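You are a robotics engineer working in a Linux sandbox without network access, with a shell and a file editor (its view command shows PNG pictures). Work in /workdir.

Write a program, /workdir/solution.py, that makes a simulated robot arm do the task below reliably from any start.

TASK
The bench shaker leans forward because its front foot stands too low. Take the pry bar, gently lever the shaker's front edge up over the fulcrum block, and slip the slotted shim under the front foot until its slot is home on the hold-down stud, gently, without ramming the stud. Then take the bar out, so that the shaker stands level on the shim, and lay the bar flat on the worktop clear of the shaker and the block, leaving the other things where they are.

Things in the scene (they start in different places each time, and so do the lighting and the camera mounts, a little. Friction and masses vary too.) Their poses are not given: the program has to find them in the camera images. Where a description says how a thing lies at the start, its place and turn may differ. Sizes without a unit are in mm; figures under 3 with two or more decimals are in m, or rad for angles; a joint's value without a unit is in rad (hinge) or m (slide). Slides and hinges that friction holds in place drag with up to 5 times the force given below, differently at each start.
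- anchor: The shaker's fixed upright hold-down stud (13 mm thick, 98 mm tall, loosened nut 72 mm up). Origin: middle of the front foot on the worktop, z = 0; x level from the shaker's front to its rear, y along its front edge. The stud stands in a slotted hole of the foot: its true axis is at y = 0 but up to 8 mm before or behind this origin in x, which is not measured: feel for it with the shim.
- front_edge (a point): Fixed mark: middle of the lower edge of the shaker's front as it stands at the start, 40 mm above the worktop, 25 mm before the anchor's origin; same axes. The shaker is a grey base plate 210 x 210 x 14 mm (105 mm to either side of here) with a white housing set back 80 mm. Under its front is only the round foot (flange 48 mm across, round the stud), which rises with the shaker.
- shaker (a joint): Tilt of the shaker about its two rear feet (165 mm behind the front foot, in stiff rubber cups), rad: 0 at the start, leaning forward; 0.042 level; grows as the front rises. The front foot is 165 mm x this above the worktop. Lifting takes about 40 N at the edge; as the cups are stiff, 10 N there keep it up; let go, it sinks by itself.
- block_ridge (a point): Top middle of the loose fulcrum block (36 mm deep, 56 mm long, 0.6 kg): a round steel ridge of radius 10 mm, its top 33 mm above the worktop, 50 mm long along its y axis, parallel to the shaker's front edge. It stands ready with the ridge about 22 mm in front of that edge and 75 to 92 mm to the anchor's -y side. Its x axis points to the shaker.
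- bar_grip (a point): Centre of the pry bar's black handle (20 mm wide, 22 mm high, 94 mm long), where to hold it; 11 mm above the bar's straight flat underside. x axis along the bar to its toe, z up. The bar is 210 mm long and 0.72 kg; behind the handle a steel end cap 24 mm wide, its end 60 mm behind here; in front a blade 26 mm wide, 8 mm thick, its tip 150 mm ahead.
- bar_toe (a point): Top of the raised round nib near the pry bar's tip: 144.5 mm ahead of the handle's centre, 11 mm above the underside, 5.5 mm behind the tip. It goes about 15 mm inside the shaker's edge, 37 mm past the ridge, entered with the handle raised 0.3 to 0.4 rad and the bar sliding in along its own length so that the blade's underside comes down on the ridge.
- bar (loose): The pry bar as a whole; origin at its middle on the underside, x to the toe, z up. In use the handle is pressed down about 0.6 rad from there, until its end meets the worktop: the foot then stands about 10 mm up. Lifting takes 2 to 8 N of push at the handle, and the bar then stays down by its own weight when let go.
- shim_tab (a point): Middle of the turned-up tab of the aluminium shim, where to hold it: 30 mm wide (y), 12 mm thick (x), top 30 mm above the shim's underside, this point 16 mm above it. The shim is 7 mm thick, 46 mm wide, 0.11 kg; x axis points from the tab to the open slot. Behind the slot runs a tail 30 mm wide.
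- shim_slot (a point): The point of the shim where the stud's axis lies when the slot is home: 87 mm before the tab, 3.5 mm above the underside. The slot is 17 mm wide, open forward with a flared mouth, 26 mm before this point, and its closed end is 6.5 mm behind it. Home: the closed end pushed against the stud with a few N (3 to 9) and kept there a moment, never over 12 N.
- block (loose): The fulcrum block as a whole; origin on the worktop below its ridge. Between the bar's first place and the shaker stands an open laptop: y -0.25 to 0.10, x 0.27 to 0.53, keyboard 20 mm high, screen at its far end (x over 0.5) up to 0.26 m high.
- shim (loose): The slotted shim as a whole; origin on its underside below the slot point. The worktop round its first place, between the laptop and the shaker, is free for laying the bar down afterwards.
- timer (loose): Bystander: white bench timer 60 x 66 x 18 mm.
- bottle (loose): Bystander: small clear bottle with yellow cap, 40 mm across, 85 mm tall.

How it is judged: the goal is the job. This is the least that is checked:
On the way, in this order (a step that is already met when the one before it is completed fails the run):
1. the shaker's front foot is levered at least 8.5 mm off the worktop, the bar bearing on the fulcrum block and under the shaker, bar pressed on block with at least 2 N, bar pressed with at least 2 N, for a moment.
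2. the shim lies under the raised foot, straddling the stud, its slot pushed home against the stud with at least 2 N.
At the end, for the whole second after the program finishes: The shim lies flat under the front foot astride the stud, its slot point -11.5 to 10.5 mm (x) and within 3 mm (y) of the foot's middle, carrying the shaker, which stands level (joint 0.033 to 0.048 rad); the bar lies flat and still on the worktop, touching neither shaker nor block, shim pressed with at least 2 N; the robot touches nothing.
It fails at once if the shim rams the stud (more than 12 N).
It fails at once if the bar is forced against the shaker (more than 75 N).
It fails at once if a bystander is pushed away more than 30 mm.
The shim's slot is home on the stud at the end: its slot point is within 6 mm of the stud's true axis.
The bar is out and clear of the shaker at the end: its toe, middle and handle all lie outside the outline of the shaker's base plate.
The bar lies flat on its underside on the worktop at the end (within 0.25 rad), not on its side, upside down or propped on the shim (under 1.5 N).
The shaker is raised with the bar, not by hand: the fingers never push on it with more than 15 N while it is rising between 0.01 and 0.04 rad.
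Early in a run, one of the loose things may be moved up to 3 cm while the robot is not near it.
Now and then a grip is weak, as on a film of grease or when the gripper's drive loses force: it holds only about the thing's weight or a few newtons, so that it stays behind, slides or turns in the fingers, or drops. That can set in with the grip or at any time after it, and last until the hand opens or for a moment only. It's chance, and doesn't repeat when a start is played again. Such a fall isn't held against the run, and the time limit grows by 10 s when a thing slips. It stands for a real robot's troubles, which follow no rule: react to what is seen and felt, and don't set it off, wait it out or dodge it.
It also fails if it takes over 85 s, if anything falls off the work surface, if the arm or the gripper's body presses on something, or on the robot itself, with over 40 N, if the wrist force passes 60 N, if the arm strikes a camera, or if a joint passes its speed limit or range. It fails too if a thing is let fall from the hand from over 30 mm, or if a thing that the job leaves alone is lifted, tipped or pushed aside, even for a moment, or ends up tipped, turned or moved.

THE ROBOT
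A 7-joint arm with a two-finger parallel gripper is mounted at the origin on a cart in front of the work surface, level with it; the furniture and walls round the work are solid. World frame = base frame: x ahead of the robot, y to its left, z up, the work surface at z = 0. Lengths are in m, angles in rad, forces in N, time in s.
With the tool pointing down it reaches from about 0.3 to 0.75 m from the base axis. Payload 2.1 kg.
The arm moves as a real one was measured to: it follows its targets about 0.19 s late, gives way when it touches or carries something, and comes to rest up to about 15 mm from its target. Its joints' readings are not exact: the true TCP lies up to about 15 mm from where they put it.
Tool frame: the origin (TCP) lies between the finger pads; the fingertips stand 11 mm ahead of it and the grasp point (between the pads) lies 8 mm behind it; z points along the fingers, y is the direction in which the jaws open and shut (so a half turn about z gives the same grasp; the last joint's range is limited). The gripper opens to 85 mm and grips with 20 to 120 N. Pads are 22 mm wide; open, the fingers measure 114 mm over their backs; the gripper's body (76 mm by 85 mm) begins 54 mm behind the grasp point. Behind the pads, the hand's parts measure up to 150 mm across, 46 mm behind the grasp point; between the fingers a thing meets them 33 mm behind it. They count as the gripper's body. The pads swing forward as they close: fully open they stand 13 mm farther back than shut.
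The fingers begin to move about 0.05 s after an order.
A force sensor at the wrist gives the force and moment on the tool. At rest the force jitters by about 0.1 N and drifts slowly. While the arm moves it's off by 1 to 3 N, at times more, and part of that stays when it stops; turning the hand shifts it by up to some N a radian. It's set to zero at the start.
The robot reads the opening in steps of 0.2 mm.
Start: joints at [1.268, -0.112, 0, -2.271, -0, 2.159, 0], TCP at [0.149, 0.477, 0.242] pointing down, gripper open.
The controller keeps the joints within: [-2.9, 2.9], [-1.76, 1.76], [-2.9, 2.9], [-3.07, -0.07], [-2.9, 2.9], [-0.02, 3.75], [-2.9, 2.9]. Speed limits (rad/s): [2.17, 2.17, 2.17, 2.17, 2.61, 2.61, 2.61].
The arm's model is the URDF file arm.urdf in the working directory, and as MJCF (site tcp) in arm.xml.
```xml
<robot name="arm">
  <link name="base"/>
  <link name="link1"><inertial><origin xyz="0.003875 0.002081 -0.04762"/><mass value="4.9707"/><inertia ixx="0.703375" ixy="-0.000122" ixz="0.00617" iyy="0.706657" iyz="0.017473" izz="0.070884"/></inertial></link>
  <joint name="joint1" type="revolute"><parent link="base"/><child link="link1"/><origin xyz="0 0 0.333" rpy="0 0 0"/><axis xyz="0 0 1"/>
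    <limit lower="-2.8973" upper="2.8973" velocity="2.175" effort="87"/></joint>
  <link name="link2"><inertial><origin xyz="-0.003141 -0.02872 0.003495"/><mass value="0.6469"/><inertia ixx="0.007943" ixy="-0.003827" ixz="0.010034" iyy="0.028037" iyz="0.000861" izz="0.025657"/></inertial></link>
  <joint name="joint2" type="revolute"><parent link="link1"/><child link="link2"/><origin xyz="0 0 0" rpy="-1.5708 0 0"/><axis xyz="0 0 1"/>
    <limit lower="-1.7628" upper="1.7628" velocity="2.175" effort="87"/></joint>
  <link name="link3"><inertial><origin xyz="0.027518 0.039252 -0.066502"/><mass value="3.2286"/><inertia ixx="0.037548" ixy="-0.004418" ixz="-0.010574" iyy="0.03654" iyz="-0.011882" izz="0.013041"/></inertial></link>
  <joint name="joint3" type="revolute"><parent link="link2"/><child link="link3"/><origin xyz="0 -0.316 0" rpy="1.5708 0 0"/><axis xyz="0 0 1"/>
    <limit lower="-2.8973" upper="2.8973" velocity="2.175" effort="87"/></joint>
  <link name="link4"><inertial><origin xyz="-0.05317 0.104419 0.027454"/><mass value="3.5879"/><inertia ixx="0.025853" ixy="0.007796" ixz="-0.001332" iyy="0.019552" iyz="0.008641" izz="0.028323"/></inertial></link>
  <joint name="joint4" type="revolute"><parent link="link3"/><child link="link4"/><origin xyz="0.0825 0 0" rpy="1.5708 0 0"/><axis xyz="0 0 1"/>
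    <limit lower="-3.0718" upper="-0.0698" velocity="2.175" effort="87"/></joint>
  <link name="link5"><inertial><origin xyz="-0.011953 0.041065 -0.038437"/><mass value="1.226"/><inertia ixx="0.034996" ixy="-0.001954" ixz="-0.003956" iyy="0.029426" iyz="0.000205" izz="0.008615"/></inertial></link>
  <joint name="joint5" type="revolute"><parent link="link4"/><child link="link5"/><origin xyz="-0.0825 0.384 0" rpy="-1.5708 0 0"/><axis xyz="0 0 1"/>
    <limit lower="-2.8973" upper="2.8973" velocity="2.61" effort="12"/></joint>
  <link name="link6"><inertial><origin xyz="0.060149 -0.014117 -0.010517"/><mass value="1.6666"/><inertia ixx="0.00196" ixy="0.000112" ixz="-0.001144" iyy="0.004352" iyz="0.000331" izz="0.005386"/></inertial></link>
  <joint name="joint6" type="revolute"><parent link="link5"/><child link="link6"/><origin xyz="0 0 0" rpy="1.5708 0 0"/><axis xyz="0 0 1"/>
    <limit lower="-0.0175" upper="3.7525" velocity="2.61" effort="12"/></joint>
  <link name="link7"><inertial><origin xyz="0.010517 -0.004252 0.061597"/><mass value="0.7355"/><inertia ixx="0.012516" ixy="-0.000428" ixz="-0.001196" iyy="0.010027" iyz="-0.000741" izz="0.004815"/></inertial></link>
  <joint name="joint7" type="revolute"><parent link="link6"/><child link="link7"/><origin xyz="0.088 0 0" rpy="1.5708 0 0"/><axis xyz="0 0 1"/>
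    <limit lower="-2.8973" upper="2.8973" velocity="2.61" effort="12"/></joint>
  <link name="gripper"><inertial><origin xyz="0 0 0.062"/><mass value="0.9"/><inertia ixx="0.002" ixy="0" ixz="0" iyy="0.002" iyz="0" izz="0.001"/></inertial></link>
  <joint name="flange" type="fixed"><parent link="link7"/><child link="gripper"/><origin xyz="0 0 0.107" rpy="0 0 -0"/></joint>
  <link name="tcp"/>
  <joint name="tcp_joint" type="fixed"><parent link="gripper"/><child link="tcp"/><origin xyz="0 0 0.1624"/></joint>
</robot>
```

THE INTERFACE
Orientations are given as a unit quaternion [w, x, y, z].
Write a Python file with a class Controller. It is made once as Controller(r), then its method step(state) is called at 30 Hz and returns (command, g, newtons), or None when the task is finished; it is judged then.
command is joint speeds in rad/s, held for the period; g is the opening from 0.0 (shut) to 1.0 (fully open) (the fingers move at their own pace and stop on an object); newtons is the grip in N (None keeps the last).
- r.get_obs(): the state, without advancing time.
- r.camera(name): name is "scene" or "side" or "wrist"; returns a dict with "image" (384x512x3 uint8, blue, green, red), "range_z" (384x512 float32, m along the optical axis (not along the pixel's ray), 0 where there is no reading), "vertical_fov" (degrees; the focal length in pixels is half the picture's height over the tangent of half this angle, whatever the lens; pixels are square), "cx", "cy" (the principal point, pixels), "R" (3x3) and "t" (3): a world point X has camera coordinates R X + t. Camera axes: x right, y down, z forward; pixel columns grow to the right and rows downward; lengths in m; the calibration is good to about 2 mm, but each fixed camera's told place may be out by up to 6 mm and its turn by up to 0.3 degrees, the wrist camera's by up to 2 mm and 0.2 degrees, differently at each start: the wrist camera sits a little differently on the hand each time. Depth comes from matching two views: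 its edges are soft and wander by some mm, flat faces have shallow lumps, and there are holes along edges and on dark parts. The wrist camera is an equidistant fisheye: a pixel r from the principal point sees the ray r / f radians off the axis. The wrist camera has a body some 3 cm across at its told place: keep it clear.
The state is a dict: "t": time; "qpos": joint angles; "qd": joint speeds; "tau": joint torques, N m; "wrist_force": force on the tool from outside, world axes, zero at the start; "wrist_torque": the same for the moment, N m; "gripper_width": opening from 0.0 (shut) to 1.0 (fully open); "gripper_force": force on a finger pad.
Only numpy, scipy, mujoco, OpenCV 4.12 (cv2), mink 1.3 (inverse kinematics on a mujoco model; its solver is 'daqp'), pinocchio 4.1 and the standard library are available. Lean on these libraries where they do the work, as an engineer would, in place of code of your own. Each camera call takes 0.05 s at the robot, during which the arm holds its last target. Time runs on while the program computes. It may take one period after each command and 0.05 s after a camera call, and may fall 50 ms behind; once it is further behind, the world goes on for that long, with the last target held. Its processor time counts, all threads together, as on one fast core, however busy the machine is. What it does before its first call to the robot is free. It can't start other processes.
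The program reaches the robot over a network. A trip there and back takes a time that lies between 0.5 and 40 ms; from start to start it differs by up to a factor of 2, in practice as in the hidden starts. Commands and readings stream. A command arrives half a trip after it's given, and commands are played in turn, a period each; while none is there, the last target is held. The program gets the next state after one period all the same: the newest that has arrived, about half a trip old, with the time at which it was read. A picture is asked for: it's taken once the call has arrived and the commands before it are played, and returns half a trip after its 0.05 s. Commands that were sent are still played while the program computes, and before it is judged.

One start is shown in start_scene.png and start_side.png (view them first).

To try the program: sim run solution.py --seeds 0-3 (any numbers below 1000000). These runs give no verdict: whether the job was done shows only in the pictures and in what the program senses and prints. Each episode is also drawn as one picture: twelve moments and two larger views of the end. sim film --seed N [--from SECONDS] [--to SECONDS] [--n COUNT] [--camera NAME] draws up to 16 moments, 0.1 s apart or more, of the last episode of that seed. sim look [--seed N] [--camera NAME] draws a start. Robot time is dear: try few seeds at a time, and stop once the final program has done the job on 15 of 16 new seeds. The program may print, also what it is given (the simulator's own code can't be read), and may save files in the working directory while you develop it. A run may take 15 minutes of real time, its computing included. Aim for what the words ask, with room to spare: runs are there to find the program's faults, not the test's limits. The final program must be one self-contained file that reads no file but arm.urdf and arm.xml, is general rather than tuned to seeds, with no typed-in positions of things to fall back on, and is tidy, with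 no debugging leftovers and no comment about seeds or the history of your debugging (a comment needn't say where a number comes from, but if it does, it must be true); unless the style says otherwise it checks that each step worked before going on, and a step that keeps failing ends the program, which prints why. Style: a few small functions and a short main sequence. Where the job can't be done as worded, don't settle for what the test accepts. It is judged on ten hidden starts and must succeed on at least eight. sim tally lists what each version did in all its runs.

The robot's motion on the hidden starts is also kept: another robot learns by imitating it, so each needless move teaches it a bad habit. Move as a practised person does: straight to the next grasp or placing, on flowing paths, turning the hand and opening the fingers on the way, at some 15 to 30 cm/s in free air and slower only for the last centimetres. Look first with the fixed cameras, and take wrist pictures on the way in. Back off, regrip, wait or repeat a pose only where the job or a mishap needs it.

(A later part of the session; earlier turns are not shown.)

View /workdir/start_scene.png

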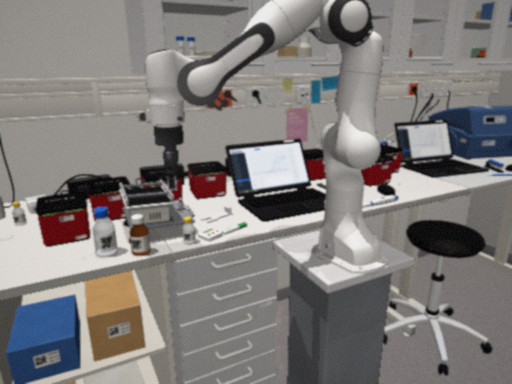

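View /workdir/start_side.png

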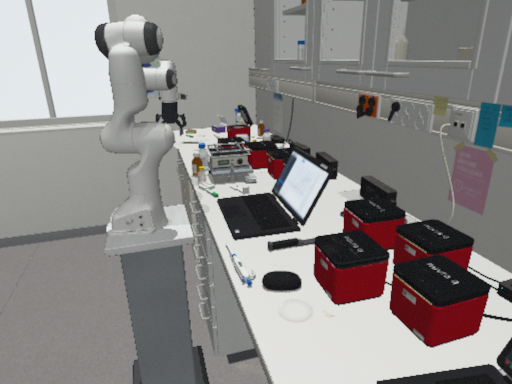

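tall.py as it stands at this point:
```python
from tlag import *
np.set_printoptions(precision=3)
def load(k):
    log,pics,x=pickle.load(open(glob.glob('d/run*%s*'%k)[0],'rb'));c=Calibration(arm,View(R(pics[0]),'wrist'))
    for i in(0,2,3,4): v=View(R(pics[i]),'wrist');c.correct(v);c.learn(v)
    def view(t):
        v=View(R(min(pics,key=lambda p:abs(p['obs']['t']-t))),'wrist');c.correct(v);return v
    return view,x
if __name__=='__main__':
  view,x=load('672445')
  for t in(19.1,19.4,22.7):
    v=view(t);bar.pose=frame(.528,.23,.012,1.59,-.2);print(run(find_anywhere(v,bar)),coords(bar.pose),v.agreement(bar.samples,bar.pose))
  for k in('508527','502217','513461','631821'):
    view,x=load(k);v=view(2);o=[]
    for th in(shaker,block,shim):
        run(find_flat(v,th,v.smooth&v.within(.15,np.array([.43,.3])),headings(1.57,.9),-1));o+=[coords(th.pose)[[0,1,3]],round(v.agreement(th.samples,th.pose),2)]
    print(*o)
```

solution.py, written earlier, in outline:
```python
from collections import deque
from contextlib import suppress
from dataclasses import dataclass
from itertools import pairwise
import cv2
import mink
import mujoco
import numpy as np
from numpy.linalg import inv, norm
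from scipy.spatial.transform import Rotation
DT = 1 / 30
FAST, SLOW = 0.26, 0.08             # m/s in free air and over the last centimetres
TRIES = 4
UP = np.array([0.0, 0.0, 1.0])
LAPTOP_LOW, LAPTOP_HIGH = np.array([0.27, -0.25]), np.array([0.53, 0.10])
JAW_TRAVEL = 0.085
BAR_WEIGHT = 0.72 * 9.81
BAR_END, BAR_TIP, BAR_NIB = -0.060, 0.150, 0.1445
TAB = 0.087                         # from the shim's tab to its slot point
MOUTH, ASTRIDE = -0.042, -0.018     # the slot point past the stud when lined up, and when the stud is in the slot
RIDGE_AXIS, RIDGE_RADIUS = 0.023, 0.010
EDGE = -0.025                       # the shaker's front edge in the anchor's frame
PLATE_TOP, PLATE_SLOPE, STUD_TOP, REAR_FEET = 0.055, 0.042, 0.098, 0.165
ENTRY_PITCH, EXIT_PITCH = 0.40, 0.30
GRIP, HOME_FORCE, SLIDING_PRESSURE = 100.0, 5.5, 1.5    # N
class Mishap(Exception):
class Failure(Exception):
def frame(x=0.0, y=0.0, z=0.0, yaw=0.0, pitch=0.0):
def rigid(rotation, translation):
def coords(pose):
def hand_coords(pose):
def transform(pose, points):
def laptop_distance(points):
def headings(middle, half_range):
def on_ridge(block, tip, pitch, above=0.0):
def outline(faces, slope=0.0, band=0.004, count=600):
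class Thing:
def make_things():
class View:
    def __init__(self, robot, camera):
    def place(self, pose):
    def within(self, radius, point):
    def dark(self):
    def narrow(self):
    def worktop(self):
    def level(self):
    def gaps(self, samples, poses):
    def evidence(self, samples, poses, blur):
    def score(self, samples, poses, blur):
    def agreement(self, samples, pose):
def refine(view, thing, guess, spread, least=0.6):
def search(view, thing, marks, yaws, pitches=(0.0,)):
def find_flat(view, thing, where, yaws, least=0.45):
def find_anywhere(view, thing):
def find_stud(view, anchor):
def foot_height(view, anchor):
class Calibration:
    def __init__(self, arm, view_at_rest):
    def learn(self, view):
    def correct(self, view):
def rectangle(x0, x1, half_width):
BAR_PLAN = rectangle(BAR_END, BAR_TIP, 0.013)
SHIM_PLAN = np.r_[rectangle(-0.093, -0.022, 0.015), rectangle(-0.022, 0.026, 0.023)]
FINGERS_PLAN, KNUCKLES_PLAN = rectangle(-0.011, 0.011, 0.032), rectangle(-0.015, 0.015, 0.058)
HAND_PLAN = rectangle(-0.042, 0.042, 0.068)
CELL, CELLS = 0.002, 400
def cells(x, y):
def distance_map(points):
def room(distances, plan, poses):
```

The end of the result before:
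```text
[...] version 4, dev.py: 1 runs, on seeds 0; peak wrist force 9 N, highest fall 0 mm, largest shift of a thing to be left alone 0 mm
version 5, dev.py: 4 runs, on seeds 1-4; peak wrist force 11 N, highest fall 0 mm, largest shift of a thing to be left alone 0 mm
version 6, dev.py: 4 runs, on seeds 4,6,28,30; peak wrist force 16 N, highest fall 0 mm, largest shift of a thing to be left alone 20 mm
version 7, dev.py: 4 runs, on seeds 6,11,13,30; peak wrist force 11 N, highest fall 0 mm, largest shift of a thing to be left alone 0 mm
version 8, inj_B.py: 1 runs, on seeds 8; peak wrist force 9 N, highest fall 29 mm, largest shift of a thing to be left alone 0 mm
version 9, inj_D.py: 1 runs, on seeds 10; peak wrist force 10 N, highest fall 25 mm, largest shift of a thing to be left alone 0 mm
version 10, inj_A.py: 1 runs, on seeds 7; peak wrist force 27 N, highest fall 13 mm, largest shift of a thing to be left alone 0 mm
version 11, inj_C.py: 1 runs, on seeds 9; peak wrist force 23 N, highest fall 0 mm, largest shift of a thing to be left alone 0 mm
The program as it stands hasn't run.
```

```bash
cd /workdir && sed -n 274,702p solution.py
```

```bash
cd /workdir && cat tlag.py pv.py lg.py; ls d | head -50; python pv.py 672445 8 20
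```

```text
def find_stud(view, anchor):
    """The anchor's frame moved onto the stud's axis, going by the stud's top."""
    points = transform(inv(anchor), view.points[view.within(0.02, anchor[:3, 3])])
    top = points[np.abs(points[:, 2] - STUD_TOP) < 0.004]
    if len(top) < 5:
        raise Mishap("the stud is not in view")
    return anchor @ frame(*top[:, :2].mean(0))


def foot_height(view, anchor):
    """How high the front foot stands, going by the top of the base plate."""
    x, y, z = transform(inv(anchor), view.points[view.smooth]).T
    plate = (x > EDGE + 0.006) & (x < 0.04) & (np.abs(y) > 0.025) & (np.abs(y) < 0.1) & (z > 0.045) & (z < 0.08)
    if plate.sum() < 20:
        raise Mishap("the shaker's base plate is not in view")
    return np.median(((z - PLATE_TOP - PLATE_SLOPE * x) * REAR_FEET / (REAR_FEET - x))[plate])


class Calibration:
    """Joint offsets (7), wrist camera shift and turn (6) and depth scale (1), fitted so that the worktop is z = 0."""

    def __init__(self, arm, view_at_rest):
        self.arm = arm
        self.camera_to_hand = inv(view_at_rest.told) @ arm.kinematics(view_at_rest.joints)[0]
        self.normal = np.diag(np.r_[[0.015] * 7, [0.0012] * 3, [0.002] * 3, 0.005] ** -2.0)
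        self.moment, self.values = np.zeros(14), np.zeros(14)

    def learn(self, view):
        local = view.local[view.worktop()[0]]
        points, up = transform(view.told, local), view.told[2, :3]
        hand, jacobian = self.arm.kinematics(view.joints)
        slopes = np.c_[jacobian[2] + np.cross(points - hand[:3, 3], UP) @ jacobian[3:],
                       np.tile(up, (len(local), 1)), np.cross(local, up), local @ up]
        weight = 1 / (len(local) * 0.0001 ** 2)
        self.normal += weight * slopes.T @ slopes
        self.moment -= weight * slopes.T @ points[:, 2]
        self.values = np.linalg.solve(self.normal, self.moment)

    def correct(self, view):
        """Set the true poses of the camera and the hand at the moment of the view."""
        offsets, shift, turn, scale = np.split(self.values, [7, 10, 13])
        change = self.arm.kinematics(view.joints + offsets)[0] @ inv(self.arm.kinematics(view.joints)[0])
        view.place(change @ view.told @ rigid(Rotation.from_rotvec(turn).as_matrix() * (1 + scale), shift))
        view.hand = change @ view.told @ self.camera_to_hand


# ---------------------------------------------------------------- room on the worktop

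def rectangle(x0, x1, half_width):
    """Points covering a rectangle about the x axis."""
    xs, ys = np.linspace(x0, x1, round((x1 - x0) / 0.012) + 2), np.linspace(-half_width, half_width, 4)
    return np.array([(x, y, 0) for x in xs for y in ys])


BAR_PLAN = rectangle(BAR_END, BAR_TIP, 0.013)
SHIM_PLAN = np.r_[rectangle(-0.093, -0.022, 0.015), rectangle(-0.022, 0.026, 0.023)]
FINGERS_PLAN, KNUCKLES_PLAN = rectangle(-0.011, 0.011, 0.032), rectangle(-0.015, 0.015, 0.058)
HAND_PLAN = rectangle(-0.042, 0.042, 0.068)
CELL, CELLS = 0.002, 400


def cells(x, y):
    return tuple(np.clip(v / CELL + CELLS / 2, 0, CELLS - 1).astype(int) for v in (x, y))


def distance_map(points):
    free = np.ones((CELLS, CELLS), np.uint8)
    free[cells(points[:, 0], points[:, 1])] = 0
    return CELL * cv2.distanceTransform(free, cv2.DIST_L2, 5)


def room(distances, plan, poses):
    """The least distance on the map under a plan view put at each of the poses (x, y, yaw)."""
    x, y, yaw = np.moveaxis(poses, -1, 0)[..., None]
    cos, sin = np.cos(yaw), np.sin(yaw)
    return distances[cells(x + cos * plan[:, 0] - sin * plan[:, 1], y + sin * plan[:, 0] + cos * plan[:, 1])].min(-1)


def clutter(view, stud, shim):
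    """Points, in the stud's frame, of all that stands on the worktop except the shim."""
    points = view.points[view.smooth & (view.points[:, 2] > 0.005) & (view.points[:, 2] < 0.15)]
    x, y, z = transform(inv(shim), points).T
    on_shim = (x > -0.102) & (x < 0.033) & (np.abs(y) < np.where(x < -0.03, 0.023, 0.029)) & (z < 0.036)
    laptop = np.mgrid[LAPTOP_LOW[0]:0.65:0.004, 0:LAPTOP_HIGH[1] + 0.012:0.004].reshape(2, -1).T
    laptop = np.c_[laptop, np.where(laptop[:, 0] > LAPTOP_HIGH[0], 0.26, 0.02)]
    return transform(inv(stud), np.r_[points[~on_shim], laptop])


def shim_route(obstacles, start):
    """Five poses (x, y, yaw) of the shim in the stud's frame: on the way, mouth at the stud, astride it twice, home.

    The route is direct and square to the shaker if nothing is in the way. Otherwise it makes a detour, or the shim
    goes on aslant and is turned about the stud.
    """
    def facing(yaw, slot):
        return np.array([slot * np.cos(yaw), slot * np.sin(yaw), yaw])

    def clearance(*poses):
        path = np.concatenate([np.linspace(a, b, 7)[1:] for a, b in pairwise(np.broadcast_arrays(*poses))])
        return np.minimum(room(low_things, np.r_[SHIM_PLAN, FINGERS_PLAN - (TAB, 0, 0)], path),
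                          room(high_things, KNUCKLES_PLAN - (TAB, 0, 0), path)).min(0), path

    ahead, aside, _ = inv(frame(*start[:2], 0, start[2]))[:3, 3]
    if -0.005 < ahead < -MOUTH and abs(aside) < 0.008:      # the stud is in the slot or its mouth already
        slot = -max(ahead, 0.01)
        astride = max(slot, ASTRIDE)
        return [start, facing(start[2], slot), facing(start[2], astride), facing(0, astride), facing(0, 0)]
    low = obstacles[:, 2] < 0.04
    low_things, high_things = distance_map(obstacles[low]), distance_map(obstacles[~low])
    stud, routes = distance_map(np.zeros((1, 2))), []
    detours = np.r_[np.zeros((1, 3)), np.random.default_rng(0).normal(0, (0.02, 0.02, 0.25), (30, 3))]
    for slant in np.linspace(-0.9, 0.3, 13):
        mouth = facing(slant, MOUTH)
        vias = (start + mouth) / 2 + detours
        clear, path = clearance(start, vias, mouth)
        clear = np.minimum(clear, room(stud, SHIM_PLAN, path).min(0) - 0.006)
        length = norm((vias - start) * (1, 1, 0.07), axis=1) + norm((vias - mouth) * (1, 1, 0.07), axis=1)
        for final in (0, slant / 2):
            ending = [mouth, facing(slant, ASTRIDE), facing(final, ASTRIDE), facing(final, 0)]
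            merit = np.minimum(clear, min(clearance(*ending)[0], 0.008)) - 0.02 * length
            routes.append((merit.max() - 0.004 * (abs(slant) + abs(final)), [vias[np.argmax(merit)], *ending]))
        yield
    return max(routes, key=lambda route: route[0])[1]


def resting_place(obstacles, grasp):
    """The pose (x, y, yaw) in the stud's frame at which the bar and the hand on it have most room."""
    poses = np.mgrid[-0.23:-0.09:0.006, -0.13:0.04:0.012, -0.8:1.85:0.1].reshape(3, -1).T
    anything, tall = distance_map(obstacles), distance_map(obstacles[obstacles[:, 2] > 0.05])
    poses = poses[room(anything, np.linspace((BAR_END, 0, 0), (BAR_TIP, 0, 0), 8), poses) > 0.016]
    if not len(poses):
        raise Failure("there is no room to lay the bar down")
    clear = np.minimum(room(anything, np.r_[BAR_PLAN, transform(grasp, FINGERS_PLAN)], poses),
                       room(tall, transform(grasp, HAND_PLAN), poses))
    detour = norm(poses[:, :2] - (-0.17, -0.06), axis=1)
    return poses[np.argmax(np.minimum(clear, 0.024) - 0.002 * np.abs(poses[:, 2]) - 0.04 * detour)]


# ---------------------------------------------------------------- motion

class Arm:
    """Plays a queue of hand poses, rounded at the corners, and makes up for the arm's lag, friction and softness."""

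    # The arm's impedance (joint and flange terms) and friction, fitted to its logged torques.
    K_JOINT, K_FLANGE = np.diag([40, 30, 50, 25, 35, 25, 10]), np.diag([400] * 3 + [15] * 3)
    D_JOINT, D_FLANGE = np.diag([5.6, 7.0, 3.8, 6.2, 3.7, 2.6, 1.4]), np.diag([37] * 3 + [2] * 3)
    FRICTION = np.array([0.72, 0.98, 0.93, 0.85, 0.91, 0.60, 0.39])
    BIAS = np.array([0.20, -1.27, -0.28, 0.48, 0.0, 0.16, 0.0])
    MAX_SPEED = 0.85 * np.array([2.17] * 4 + [2.61] * 3)
    TOOL = np.diag([-1.0, 1.0, -1.0, 1.0])
    SMOOTHING = np.hanning(13)[1:-1] / np.hanning(13).sum()

    def __init__(self):
        self.model = mujoco.MjModel.from_xml_path("arm.xml")
        self.data = mujoco.MjData(self.model)
        self.ik = mink.Configuration(self.model)
        self.reach = mink.FrameTask("tcp", "site", position_cost=1.0, orientation_cost=1.0)
        self.elbow = mink.PostureTask(self.model, cost=0.01 * np.eye(7)[2])
        self.elbow.set_target(np.zeros(7))
        self.path, self.forces = deque(), deque(maxlen=6)
        self.offsets, self.friction, self.trim = np.zeros(7), np.zeros(7), np.zeros(7)
        self.push, self.pushing = np.zeros(3), np.zeros(3)      # force the hand is to exert, and its ramp
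        self.soft = []                                          # directions left to contact, not to position

    def kinematics(self, q):
        self.data.qpos[:] = q
        mujoco.mj_forward(self.model, self.data)
        jacobian = np.zeros((6, 7))
        mujoco.mj_jacSite(self.model, self.data, jacobian[:3], jacobian[3:], 0)
        return rigid(self.data.site_xmat[0].reshape(3, 3), self.data.site_xpos[0]) @ self.TOOL, jacobian

    def start(self, q, offsets):
        self.target, self.offsets = q.copy(), offsets.copy()
        self.ik.update(q + offsets)
        self.halt(self.kinematics(q + offsets)[0])

    def sense(self, state, offsets):
        self.offsets += 0.3 * (offsets - self.offsets)
        self.q = state["qpos"] + self.offsets
        self.hand = self.kinematics(self.q)[0]
        self.forces.append(state["wrist_force"])

    def force(self, periods=2):
        return np.mean(list(self.forces)[-periods:], axis=0)

    def halt(self, pose):
        self.path.clear()
        self.recent = deque([hand_coords(pose)] * len(self.SMOOTHING), maxlen=len(self.SMOOTHING))
        self.history = deque([self.solve(frame(*self.recent[0]))] * 5, maxlen=5)

    def planned(self):
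        """Where the queued moves end."""
        return frame(*(self.path or self.recent)[-1])

    def plan(self, goal, speed, turn_rate=1.2, pivot=np.eye(4)):
        """Queue a move in which the pivot, a frame fixed to the hand, runs straight."""
        ends = np.array([hand_coords(self.planned()), hand_coords(goal)])
        ends[:, :3] = [(frame(*end) @ pivot)[:3, 3] for end in ends]
        change = ends[1] - ends[0]
        periods = max(norm(change[:3]) / speed, norm(change[3:]) / turn_rate, DT) / DT
        for c in np.linspace(*ends, round(periods) + 1)[1:]:
            self.path.append(np.r_[(frame(*c) @ inv(pivot))[:3, 3], c[3:]])

    def arrived(self):
        return not self.path and np.allclose(self.recent[0], self.recent[-1])

    def solve(self, pose):
        self.reference = pose
        self.reach.set_target(mink.SE3.from_matrix(pose @ self.TOOL))
        for _ in range(2):
            self.ik.integrate_inplace(mink.solve_ik(self.ik, [self.reach, self.elbow], 1, "daqp", damping=1e-6), 1)
        return self.ik.q.copy()

    def command(self):
        self.recent.append(self.path.popleft() if self.path else self.recent[-1])
        self.history.append(self.solve(frame(*(self.SMOOTHING @ np.array(self.recent)))))
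        wanted = self.history[-1] - self.offsets + self.lead()
        speed = np.clip((wanted - self.target) / DT, -self.MAX_SPEED, self.MAX_SPEED)
        self.target += speed * DT
        return speed

    def lead(self):
        """How far the joint targets must stand off the planned joints for the arm to follow the plan."""
        q = np.array(self.history)
        jacobian = self.kinematics(q[-1])[1][:3]
        flange = np.zeros((6, 7))
        mujoco.mj_jacBody(self.model, self.data, flange[:3], flange[3:], self.model.body("gripper").id)
        stiffness = self.K_JOINT + flange.T @ self.K_FLANGE @ flange
        damping = self.D_JOINT + flange.T @ self.D_FLANGE @ flange
        step, inertia = q[-1] - q[-2], np.zeros(7)
        mujoco.mj_mulM(self.model, self.data, inertia, (step - q[-2] + q[-3]) / DT ** 2)

        error = (q[0] + q[1]) / 2 - self.q       # against the plan as it was when the arm's delay began
        if self.soft:
            rows = np.array(self.soft) @ jacobian
            give = np.linalg.solve(stiffness, rows.T)
            error -= give @ np.linalg.solve(rows @ give, rows @ error)
        restoring = stiffness @ error
        drag = self.FRICTION * np.clip(step / 0.0005, -1.5, 1.5) + 16 * DT * restoring
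        self.friction = np.clip(self.friction + drag, -self.FRICTION, self.FRICTION)
        self.trim += 0.6 * DT * restoring / (1 + norm(step) / DT / 0.07)
        self.trim = np.clip(self.trim, -self.FRICTION, self.FRICTION)
        self.pushing += 0.35 * (self.push - self.pushing)
        torque = damping @ step / DT + inertia + self.BIAS + self.friction + self.trim + jacobian.T @ self.pushing
        return np.linalg.solve(stiffness, torque)


# ---------------------------------------------------------------- the job

class Controller:
    def __init__(self, robot):
        self.robot, self.arm = robot, Arm()
        self.bar, self.shim, self.block, self.shaker = make_things()
        self.opening, self.held, self.hold = 1.0, None, None    # hold: the hand's pose on the held thing
        self.overview = self.stud = self.fulcrum = self.gap = self.clutter = None
        self.state, self.unloaded = robot.get_obs(), np.zeros(3)
        first = View(robot, "wrist")
        self.calibration = Calibration(self.arm, first)
        self.calibration.learn(first)
        self.arm.start(self.state["qpos"], self.calibration.values[:7])
        self.job = self.sequence()

    def step(self, state):
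        self.state = state
        self.arm.sense(state, self.calibration.values[:7])
        try:
            next(self.job)
        except StopIteration:
            return None
        except (Failure, Mishap) as reason:
            print(f"Stopped: {reason}")
            return None
        return self.arm.command(), self.opening, GRIP

    def sequence(self):
        yield from self.survey()
        yield from self.attempt(self.raise_shaker)
        yield from self.attempt(self.seat_shim)
        yield from self.attempt(self.lay_bar_down)
        print("Done: the shaker stands level on the shim and the bar is laid down.")

    def attempt(self, step):
        for _ in range(TRIES):
            try:
                return (yield from step())
            except Mishap as reason:
                print(f"{self.state['t']:.1f} s, {step.__name__}: {reason}")
                yield from self.recover()
        raise Failure(f"{step.__name__} went wrong {TRIES} times")

    # ---- the steps

    def survey(self):
        """Find the bar and the shaker roughly from the side, and picture the shaker on the way to the bar."""
        side = View(self.robot, "side")
        side.level()
        in_reach, y, dark = side.within(0.75, np.zeros(2)), side.points[:, 1], side.dark()
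        yield from find_flat(side, self.shaker, in_reach & (y > LAPTOP_HIGH[1] + 0.05), headings(np.pi / 2, 0.4), 0.3)
        side.depth = np.where(dark, side.depth, side.depth + 1)     # the bar is dark: see through all that is light
        strips = cv2.morphologyEx(dark.astype(np.uint8), cv2.MORPH_TOPHAT, np.ones((15, 15), np.uint8))[side.pixels]
        yield from find_flat(side, self.bar, in_reach & (strips > 0) & (y < LAPTOP_LOW[1]), headings(0, 1.5), 0.1)
        viewpoint = frame(*self.shaker.pose[:2, 3], 0.22, np.pi / 2) @ frame(x=-0.14)
        self.arm.plan(viewpoint, FAST, turn_rate=1.8)
        self.arm.plan(self.above(self.bar, 0.15), FAST)
        yield from self.run(lambda: self.near(viewpoint, 0.035))
        self.overview = self.look(learn=True)

    def raise_shaker(self):
        yield from self.reach_for(self.bar, 0.15 if self.stud is None else 0.09)
        yield from self.grasp(self.bar)
        if not self.toe_is_in():
            yield from self.carry_bar()
            yield from self.enter_toe()
        elif abs(self.past_ridge() - self.depth()) > 0.004:
            yield from self.rock_bar(ENTRY_PITCH)
            yield from self.slide_toe_in()
        yield from self.press_handle()
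        yield from self.release()
        yield from self.rise(0.10)
        height = foot_height(self.look(), self.shaker.pose)
        print(f"The foot is up {height * 1000:.1f} mm.")
        if height < 0.0088:
            raise Mishap("the foot is not high enough")

    def seat_shim(self):
        yield from self.reach_for(self.shim, 0.075)
        bar = transform(inv(self.stud) @ self.bar.pose, BAR_PLAN) * (1, 1, 0)
        route = yield from shim_route(np.r_[self.clutter, bar], coords(inv(self.stud) @ self.shim.pose)[[0, 1, 3]])
        yield from self.grasp(self.shim)
        yield from self.line_up_shim(*route[:2])
        yield from self.push_shim_home(*route[2:])
        yield from self.release()
        yield from self.rise(0.085)
        view = self.look()
        yield from find_anywhere(view, self.shim)
        x, y, _ = transform(inv(find_stud(view, self.stud)), self.shim.pose[:3, 3])
        print(f"The slot point is {x * 1000:.1f} mm past the stud and {y * 1000:.1f} mm aside.")
        if not (-0.003 < x < 0.007 and abs(y) < 0.006):
            raise Mishap("the shim is not home")

    def lay_bar_down(self):
        yield from self.reach_for(self.bar, 0.06)
        yield
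        shim = transform(inv(self.stud) @ self.shim.pose, rectangle(-0.093, 0, 0.015))
        x, y, yaw = resting_place(np.r_[self.clutter, shim], self.bar.grasp)
        place = self.stud @ frame(x, y, 0, yaw)
        yield from self.grasp(self.bar)
        if self.toe_is_in():
            yield from self.withdraw_toe()
        else:
            self.lift_bar()
        yield from self.lower_bar(place)
        yield from self.release()
        yield from self.rise(0.11)
        view = self.look()
        yield from find_anywhere(view, self.bar)
        _, _, z, _, pitch = coords(self.bar.pose)
        if abs(z) > 0.004 or abs(pitch) > 0.04 or norm((self.bar.pose - place)[:2, 3]) > 0.02:
            raise Mishap("the bar does not lie flat in its place")
        yield from self.run()
        tilt = foot_height(view, self.shaker.pose) / REAR_FEET
        print(f"The shaker's tilt is {tilt:.3f} rad.")
        if abs(tilt - PLATE_SLOPE) > 0.009:
            raise Failure("the shaker does not stand level")

    # ---- the bar

    def map_site(self):
        """Locate the things at the shaker in the overview, now that the arm is calibrated."""
        view = self.overview
        self.calibration.correct(view)
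        around = view.smooth & view.within(0.1, self.shaker.pose[:3, 3])
        yield from find_flat(view, self.shaker, around, headings(np.pi / 2, 0.4))
        anchor = self.shaker.pose
        stud = anchor @ frame(x=(inv(anchor) @ find_stud(view, anchor))[0, 3])
        self.block.pose = anchor @ frame(x=EDGE - 0.022, y=-0.083)
        yield
        yield from self.find_block(view)
        around = view.smooth & view.within(0.15, transform(anchor, (-0.13, 0.02, 0)))
        yield from find_flat(view, self.shim, around, headings(0, np.pi))
        yield
        self.stud, self.clutter = stud, clutter(view, stud, self.shim.pose)

    def find_block(self, view):
        """Locate the block, and from it the fulcrum: the ridge's middle, squared to the shaker and within its width."""
        anchor, before = self.shaker.pose, self.block.pose
        yield from find_flat(view, self.block, view.within(0.05, before[:3, 3]), headings(coords(anchor)[3], 0.4))
        if self.fulcrum is not None and norm((self.block.pose - before)[:2, 3]) < 0.0065:
            self.block.pose = before        # it has not moved, and the view from above is the more exact
        x, y, _ = transform(inv(anchor), self.block.pose[:3, 3])
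        self.gap, self.fulcrum = EDGE - x, anchor @ frame(x, max(y, -0.086))
        if not (0.012 < self.gap < 0.034 and -0.108 < y < -0.05):
            raise Failure("the block does not stand ready at the shaker's edge")

    def depth(self):
        """How far past the ridge the bar's tip belongs, for its nib to be well inside the shaker's edge."""
        return self.gap + 0.017 + BAR_TIP - BAR_NIB

    def past_ridge(self):
        """How far past the ridge the bar's tip is; negative if the blade does not lie on the ridge."""
        if self.fulcrum is None:
            return -1.0
        x, y, z = transform(inv(self.bar.pose) @ self.fulcrum, (0, 0, RIDGE_AXIS))
        return BAR_TIP - x if abs(y) < 0.025 and abs(z + RIDGE_RADIUS) < 0.006 else -1.0

    def toe_is_in(self):
        return self.past_ridge() > 0 and self.past_ridge() > self.gap + 0.002

    def plan_tip(self, x, y, z, yaw, speed):
        """Queue a move of the level bar in which its tip runs straight to the given place."""
        tip = inv(self.hold) @ frame(x=BAR_TIP)
        self.arm.plan(frame(x, y, z, yaw) @ inv(tip), speed, pivot=tip)

    def lift_bar(self):
        """Queue the bar's lift, drawing it back first if its tip lies under the shaker. Returns the tip's place."""
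        self.arm.push = BAR_WEIGHT * UP
        pose = self.bar.pose
        if self.stud is not None:
            under = transform(inv(self.shaker.pose) @ pose, (BAR_TIP, 0, 0))[0] - (EDGE - 0.012)
            if under > 0:
                pose = frame(*(0.003 * UP - under * self.stud[:3, 0])) @ pose
                self.arm.plan(pose @ self.hold, SLOW)
        x, y, z, yaw, _ = coords(pose @ frame(x=BAR_TIP))
        z = max(0.042, z + 0.015, pose[2, 3] + 0.02)
        self.plan_tip(x, y, z, yaw, 0.12)
        return x, y, z, yaw

    def carry_bar(self):
        """Bring the bar low across the laptop, its tip clear of the screen, and look at the block on arrival."""
```

```text
from solution import *
import pickle,glob,sys
np.set_printoptions(precision=1,suppress=True,linewidth=200,floatmode='fixed')
class R:
    def __init__(s,p): s.p=p
    def camera(s,n): return s.p
    def get_obs(s): return s.p['obs']
def run(g):
    try:
        while 1: next(g)
    except StopIteration as e: return True
    except Mishap as e: return False
bar,shim,block,shaker=make_things();arm=Arm()
def show(c,p,tag,things):
    v=View(R(p),'wrist');c.correct(v);J=arm.kinematics(v.joints)[1];vel=J@p['obs']['qd'];o=''
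    for th in things:
        k=v.smooth&(v.within(.15,np.array([.45,.3])) if th is not bar else v.dark&(v.points[:,1]<-.27))
        if run(find_flat(v,th,k,headings(1.57,.8) if th is not bar else headings(0,1),.42)): o+=' %s %s'%(th.name,coords(th.pose)[[0,1,3]]*1000)
    top=v.points[v.within(.05,np.array([.43,.37]))&(abs(v.points[:,2]-.098)<.004)&v.smooth]
    print(tag,'at',coords(v.hand)*1000,'v',vel[[0,1,2,5]]*100,o,'stud',np.median(top,0)[:2]*1000 if len(top)>5 else '')
if __name__=='__main__':
  for f in sorted(glob.glob('d/ex1*'))[:2]:
    log,pics=pickle.load(open(f,'rb'));pp={p['tag']:p for p in pics[2:]}
    c=Calibration(arm,View(R(pp['s']),'wrist'))
    for t in('s','r0','m6','r6'):
        v=View(R(pp[t]),'wrist');c.correct(v);c.learn(v)
    for t in('s','m0','r0','m1','r1','m2','r2','m3','r3','m4','r4'): show(c,pp[t],t,(block,shim))
    for t in('m5','r5','m6','r6'): show(c,pp[t],t,(bar,))
  log,pics,_=pickle.load(open(sorted(glob.glob('d/run*'))[-1],'rb'))
  c=Calibration(arm,View(R(pics[0]),'wrist'))
  for i in(0,2,3,4):
        v=View(R(pics[i]),'wrist');c.correct(v);c.learn(v)
  for p in pics[2:3]+pics[5:]: show(c,p,'%.1f'%p['obs']['t'],(block,shim))
import sys,pickle,glob,numpy as np,cv2
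f=sorted(glob.glob('d/run_*'))[-1] if sys.argv[1]=='last' else glob.glob('d/run_*%s*'%sys.argv[1])[0]
log,pics,_=pickle.load(open(f,'rb'))
ims=[]
for p in pics[int(sys.argv[2]):int(sys.argv[3])]:
    i=p['image'].copy();cv2.putText(i,'%.1f'%p['obs']['t'],(5,375),0,.7,(0,255,255),2);ims.append(i)
while len(ims)%4: ims.append(0*ims[0])
cv2.imwrite('a.png',np.vstack([np.hstack(ims[i:i+4]) for i in range(0,len(ims),4)]))
import sys,pickle,glob,numpy as np
from solution import coords
np.set_printoptions(precision=1,suppress=True,linewidth=220,floatmode='fixed')
f=sorted(glob.glob('d/run_*'))[-1] if sys.argv[1]=='last' else glob.glob('d/run_*%s*'%sys.argv[1])[0]
log,pics,_=pickle.load(open(f,'rb'))
t0,t1,n=float(sys.argv[2]),float(sys.argv[3]),int(sys.argv[4])
for i,l in list(enumerate(log))[::n]:
    if t0<=l['t']<=t1:
        h=coords(l['hand']);e=h-(coords(log[max(i-3,0)]['ref'])+coords(log[max(i-4,0)]['ref']))/2
        print('%.2f'%l['t'],'%.1f %.1f %.1f %.3f %.3f'%(*h[:3]*1000,*h[3:]),'e',e*1000,'F',l['wrist_force'],'M',l['wrist_torque']*10,'P',l['push'],'w%.1f g%.0f'%(l['gripper_width']*85,l['gripper_force']),l['ph'].split('/',1)[-1])
cap_17992235073.pkl
cap_17992235074.pkl
cap_17992235076.pkl
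cap_17992235077.pkl
cap_17992263926.pkl
cap_17992263935.pkl
cap_17992263937.pkl
cap_17992264020.pkl
cap_17992264039.pkl
cap_17992264044.pkl
ex1_1799223737224.pkl
ex1_1799223737960.pkl
ex1_1799223744011.pkl
run_1799224914572.pkl
run_1799225186125.pkl
run_1799225486970.pkl
run_1799225497731.pkl
run_1799225499445.pkl
run_1799225501825.pkl
run_1799226219947.pkl
run_1799226223200.pkl
run_1799226225008.pkl
run_1799226230937.pkl
run_1799226501925.pkl
run_1799226502217.pkl
run_1799226508527.pkl
run_1799226513461.pkl
run_1799226620653.pkl
run_1799226631821.pkl
run_1799226640914.pkl
run_1799226672445.pkl
```

View /workdir/a.png

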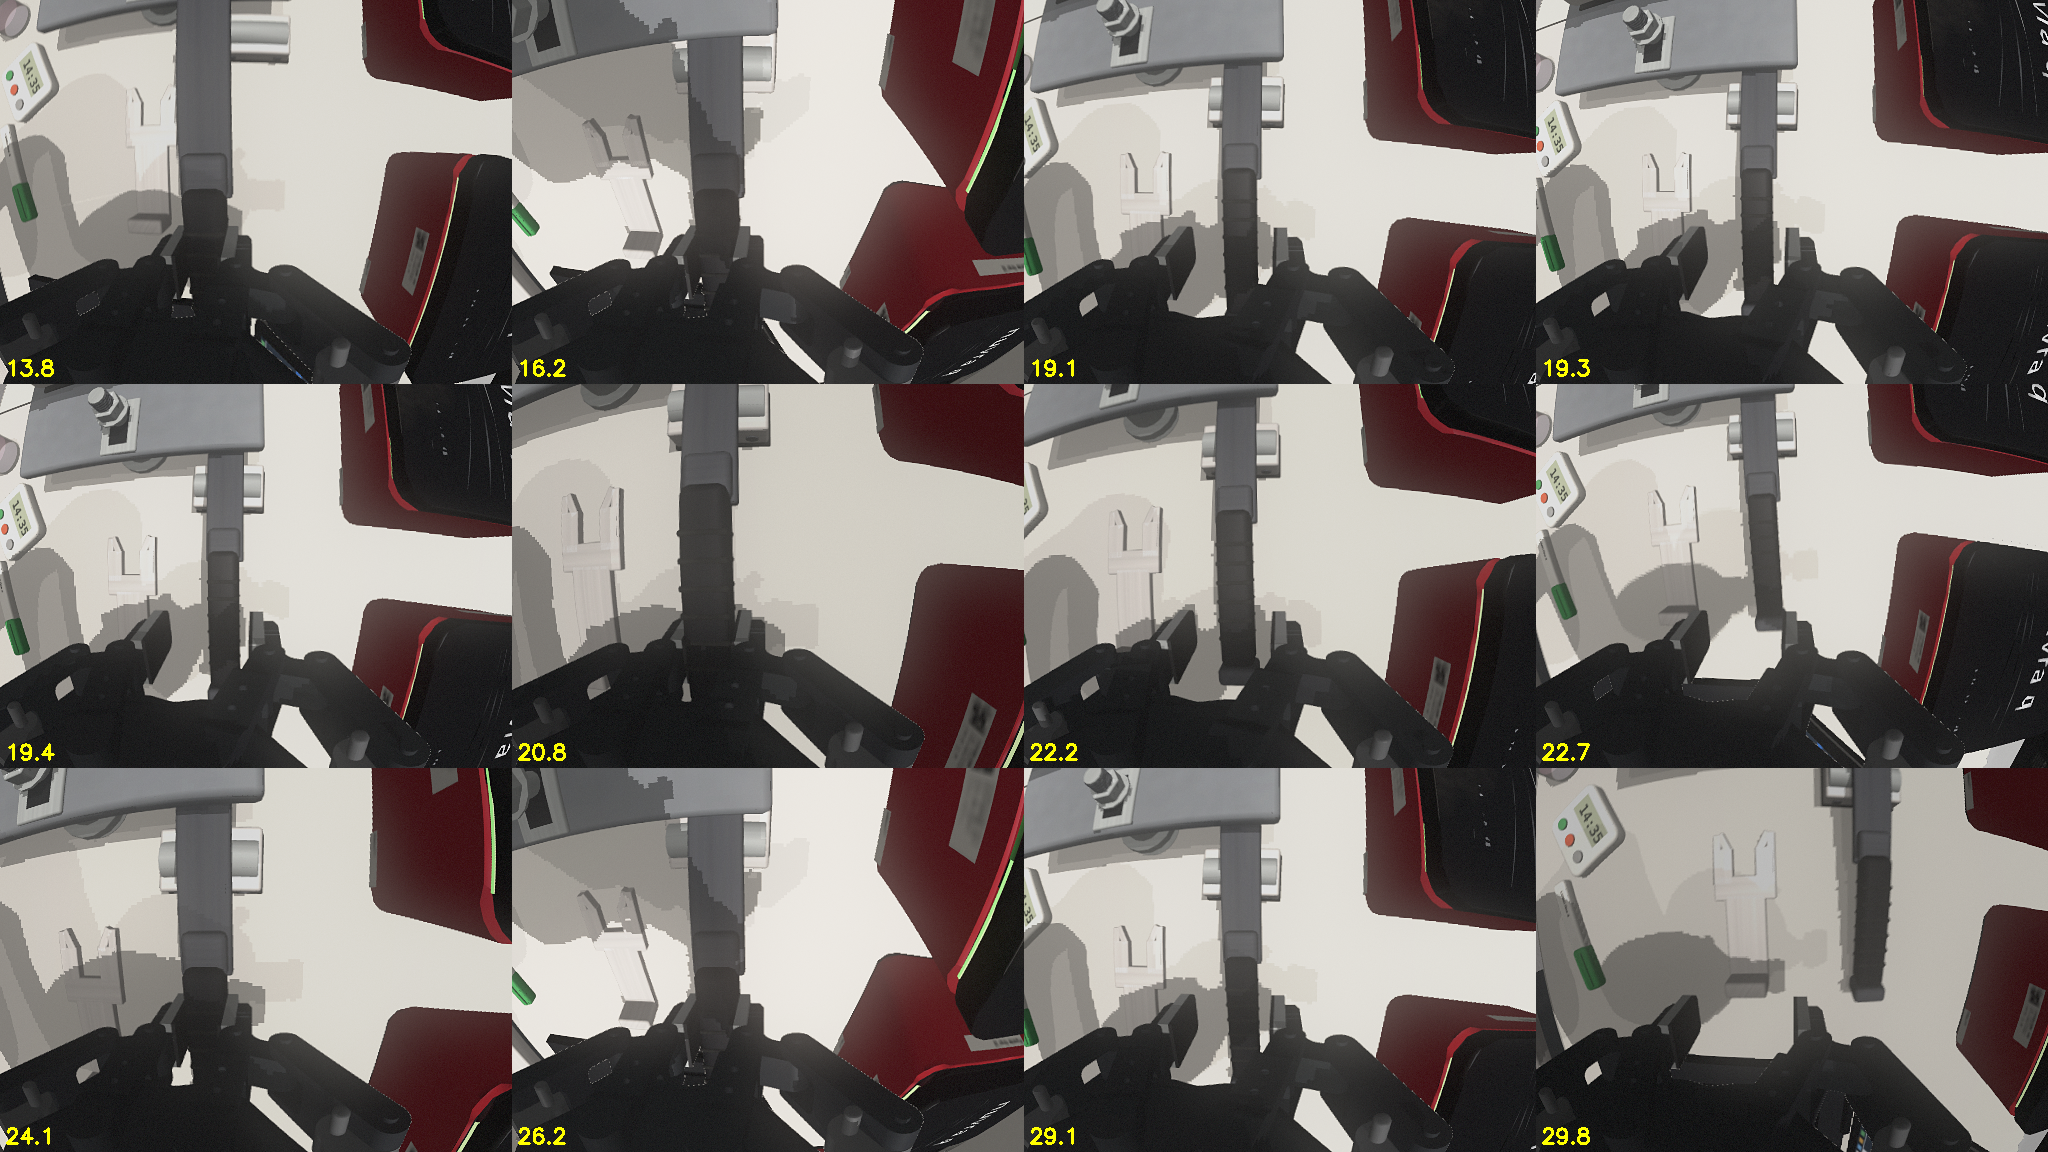

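```bash
cd /workdir && cat > t3.py <<'E'
from tall import *
view,x=load('672445')
def res(g):
    try:
        while 1: next(g)
    except StopIteration as e: return e.value
for t in(19.1,19.4,22.2,22.7,29.1,29.8):
    v=view(t);print(t,coords(v.hand))
    for p in(-.2,-.1,0):
        q=refine(v,bar,frame(.528,.245,.03+p*.1,1.59,p),[.005,.005,.005,.04,.06],-9);print('  ',coords(q),v.agreement(bar.samples,q),v.score(bar.samples,coords(q)[None],v.blur))
    z=v.points[:,2];near=v.smooth&v.within(.2,np.array([.528,.24]))&(z>.017)&(z<.08)
    m=near&v.narrow()&v.dark()[v.pixels];print(near.sum(),(near&v.narrow()).sum(),m.sum(),(m&v.within(.02,np.array([.528,.24]))).sum())
    g=res(search(v,bar,v.points[m],headings(0,np.pi),(-.18,-.06,0,.1)));q=refine(v,bar,g,[.006,.006,.003,.06,.05],-9);print(' S',coords(g),coords(q),v.agreement(bar.samples,q),v.score(bar.samples,coords(q)[None],v.blur))
E
python t3.py
```

```text
19.1 [ 0.530  0.249  0.088  1.595 -0.216]
   [ 0.527  0.265  0.014  1.559 -0.264] 0.26583686 [49.445]
   [0.531 0.242 0.034 1.596 0.020] 0.6814872 [168.769]
   [0.530 0.242 0.034 1.593 0.021] 0.70553946 [173.933]
2826 930 792 177
 S [0.534 0.243 0.033 1.668 0.000] [0.530 0.242 0.034 1.594 0.020] 0.6983001 [172.934]
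19.4 [ 0.527  0.248  0.102  1.594 -0.214]
   [ 0.528  0.263  0.015  1.568 -0.250] 0.2554414 [51.904]
   [ 0.531  0.228  0.034  1.579 -0.087] 0.1660212 [38.912]
   [0.530 0.241 0.034 1.590 0.022] 0.6819129 [166.442]
2629 835 720 154
 S [0.528 0.218 0.034 1.538 0.000] [0.530 0.241 0.034 1.591 0.023] 0.6798028 [166.447]
22.2 [ 0.530  0.221  0.068  1.569 -0.277]
   [ 0.529  0.244  0.024  1.587 -0.086] 0.8327028 [213.628]
   [ 0.529  0.244  0.023  1.584 -0.085] 0.84144264 [223.486]
   [ 0.529  0.244  0.023  1.583 -0.085] 0.84162927 [222.350]
2760 1481 1372 221
 S [ 0.529  0.244  0.023  1.538 -0.060] [ 0.529  0.244  0.024  1.585 -0.084] 0.83514404 [220.541]
22.7 [ 0.522  0.216  0.122  1.538 -0.068]
   [ 0.528  0.244  0.023  1.577 -0.086] 0.8497545 [215.588]
   [ 0.529  0.245  0.023  1.590 -0.088] 0.86571884 [224.880]
   [ 0.529  0.245  0.023  1.588 -0.087] 0.8729457 [224.359]
1871 1071 918 122
 S [ 0.526  0.244  0.023  1.538 -0.060] [ 0.529  0.245  0.023  1.589 -0.088] 0.8715559 [224.258]
29.1 [ 0.533  0.256  0.083  1.604 -0.189]
   [ 0.534  0.240  0.012  1.602 -0.193] 0.7467709 [186.649]
   [ 0.534  0.240  0.013  1.602 -0.193] 0.741499 [186.525]
   [ 0.533  0.216  0.021  1.587 -0.092] 0.43121073 [88.876]
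2842 971 836 134
 S [ 0.532  0.234  0.012  1.538 -0.180] [ 0.534  0.240  0.013  1.601 -0.192] 0.73309857 [183.880]
29.8 [ 0.451  0.199  0.091  1.569 -0.018]
   [ 0.531  0.241  0.012  1.602 -0.195] 0.9133662 [209.399]
   [ 0.531  0.241  0.012  1.602 -0.195] 0.91995925 [207.058]
   [ 0.528  0.221  0.024  1.556 -0.053] 0.23136789 [57.819]
2294 949 913 160
 S [ 0.527  0.240  0.013  1.538 -0.180] [ 0.531  0.241  0.012  1.600 -0.195] 0.9121785 [207.097]
```

```bash
cd /workdir && cat > t3.py <<'E'
from tall import *
view,x=load('672445')
for t,p in((19.1,(0.530,0.242,0.034,1.594,0.020)),(29.1,(0.534,0.240,0.013,1.602,-0.193))):
    v=view(t);s=bar.samples;g=v.gaps(s,np.array([p]))[0];e=v.evidence(s,np.array([p]),v.blur)[0]
    for a in np.arange(-.065,.155,.02):
        k=(s[:,0]>a)&(s[:,0]<a+.02);w=s[:,3]
        print('%.3f'%a,'pos %.1f/%.1f gap %.1f'%((e*w)[k&(w>0)].sum(),w[k&(w>0)].sum(),1000*np.nanmedian(g[k&(w>0)])),'neg %.1f/%.1f'%((e*w)[k&(w<0)].sum(),-w[k&(w<0)].sum()))
E
python t3.py 2>/dev/null
```

```text
-0.065 pos 0.0/12.1 gap -105.5 neg -0.0/15.6
-0.045 pos 5.8/20.2 gap -95.4 neg 4.6/16.2
-0.025 pos 12.7/17.3 gap -0.1 neg 7.5/7.6
-0.005 pos 12.2/14.5 gap 0.4 neg 7.3/7.7
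0.015 pos 12.0/14.7 gap 0.5 neg 10.1/10.1
0.035 pos 18.8/22.0 gap 0.1 neg 19.0/19.1
0.055 pos 11.3/13.7 gap 0.2 neg 21.9/22.4
0.075 pos 20.1/23.8 gap 0.0 neg 7.2/7.2
0.095 pos 16.1/18.3 gap -0.1 neg 8.9/8.9
0.115 pos -4.3/19.7 gap -12.8 neg 4.1/11.3
0.135 pos -22.7/23.7 gap -16.3 neg -0.0/17.9
-0.065 pos 0.0/12.1 gap -132.1 neg 1.1/15.6
-0.045 pos 2.9/20.2 gap -121.2 neg 5.0/16.2
-0.025 pos 12.5/17.3 gap 0.5 neg 6.8/7.6
-0.005 pos 10.2/14.5 gap 1.0 neg 7.7/7.7
0.015 pos 11.1/14.7 gap 1.1 neg 10.1/10.1
0.035 pos 13.8/22.0 gap 1.2 neg 18.8/19.1
0.055 pos 10.5/13.7 gap 0.5 neg 21.7/22.4
0.075 pos 18.2/23.8 gap 0.6 neg 7.2/7.2
0.095 pos 15.7/18.3 gap 0.5 neg 8.9/8.9
0.115 pos 11.3/19.7 gap 0.6 neg 9.0/11.3
0.135 pos -23.7/23.7 gap -17.0 neg -0.0/17.9
```

```bash
cd /workdir && cat > t3.py <<'E'
from tall import *
import solution
view,x=load('672445')
for W,X in((-.012,9),(-.022,.11)):
  def evidence(self, samples, poses, blur):
        gap = np.nan_to_num(self.gaps(samples, poses), nan=-1.0)
        hit = np.exp(-0.5 * np.minimum(np.abs(gap) / float(blur), 5) ** 2)
        return hit - (1 - hit) * (gap > np.where((samples[:, 3] > 0)&(samples[:,0]<X), W, 0))
  View.evidence=evidence
  print(W)
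  for t in(19.1,19.4,22.2,29.1):
    v=view(t)
    for p in(-.2,-.1,0):
        q=refine(v,bar,frame(.528,.235,.03+p*.1,1.59,p),[.005,.005,.002,.04,.03],-9);print(t,coords(q),'%.2f'%v.agreement(bar.samples,q))
E
python t3.py 2>/dev/null
```

```text
-0.012
19.1 [ 0.528  0.209  0.011  1.573 -0.158] 0.66
19.1 [ 0.528  0.212  0.016  1.573 -0.122] 0.56
19.1 [0.530 0.242 0.034 1.594 0.019] 0.96
19.4 [ 0.527  0.201  0.004  1.555 -0.207] 0.65
19.4 [ 0.529  0.213  0.016  1.569 -0.123] 0.59
19.4 [0.530 0.241 0.034 1.591 0.023] 0.96
22.2 [ 0.526  0.217  0.003  1.558 -0.224] 0.54
22.2 [ 0.529  0.244  0.023  1.584 -0.085] 0.92
22.2 [ 0.529  0.244  0.024  1.586 -0.083] 0.90
29.1 [ 0.534  0.240  0.012  1.600 -0.194] 0.94
29.1 [ 0.534  0.240  0.012  1.599 -0.193] 0.94
29.1 [ 0.535  0.211  0.021  1.609 -0.082] 0.37
-0.022
19.1 [ 0.525  0.194  0.002  1.539 -0.221] 0.67
19.1 [0.528 0.242 0.034 1.549 0.009] 0.80
19.1 [0.530 0.242 0.034 1.594 0.020] 0.97
19.4 [ 0.527  0.205  0.001  1.554 -0.230] 0.59
19.4 [0.530 0.243 0.034 1.579 0.026] 0.92
19.4 [0.530 0.242 0.034 1.592 0.022] 0.97
22.2 [ 0.526  0.241  0.023  1.540 -0.094] 0.70
22.2 [ 0.529  0.244  0.023  1.585 -0.085] 0.94
22.2 [ 0.529  0.244  0.023  1.588 -0.086] 0.94
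29.1 [ 0.534  0.240  0.012  1.599 -0.193] 0.95
29.1 [ 0.533  0.240  0.012  1.598 -0.195] 0.94
29.1 [ 0.532  0.216  0.025  1.573 -0.036] 0.43
```

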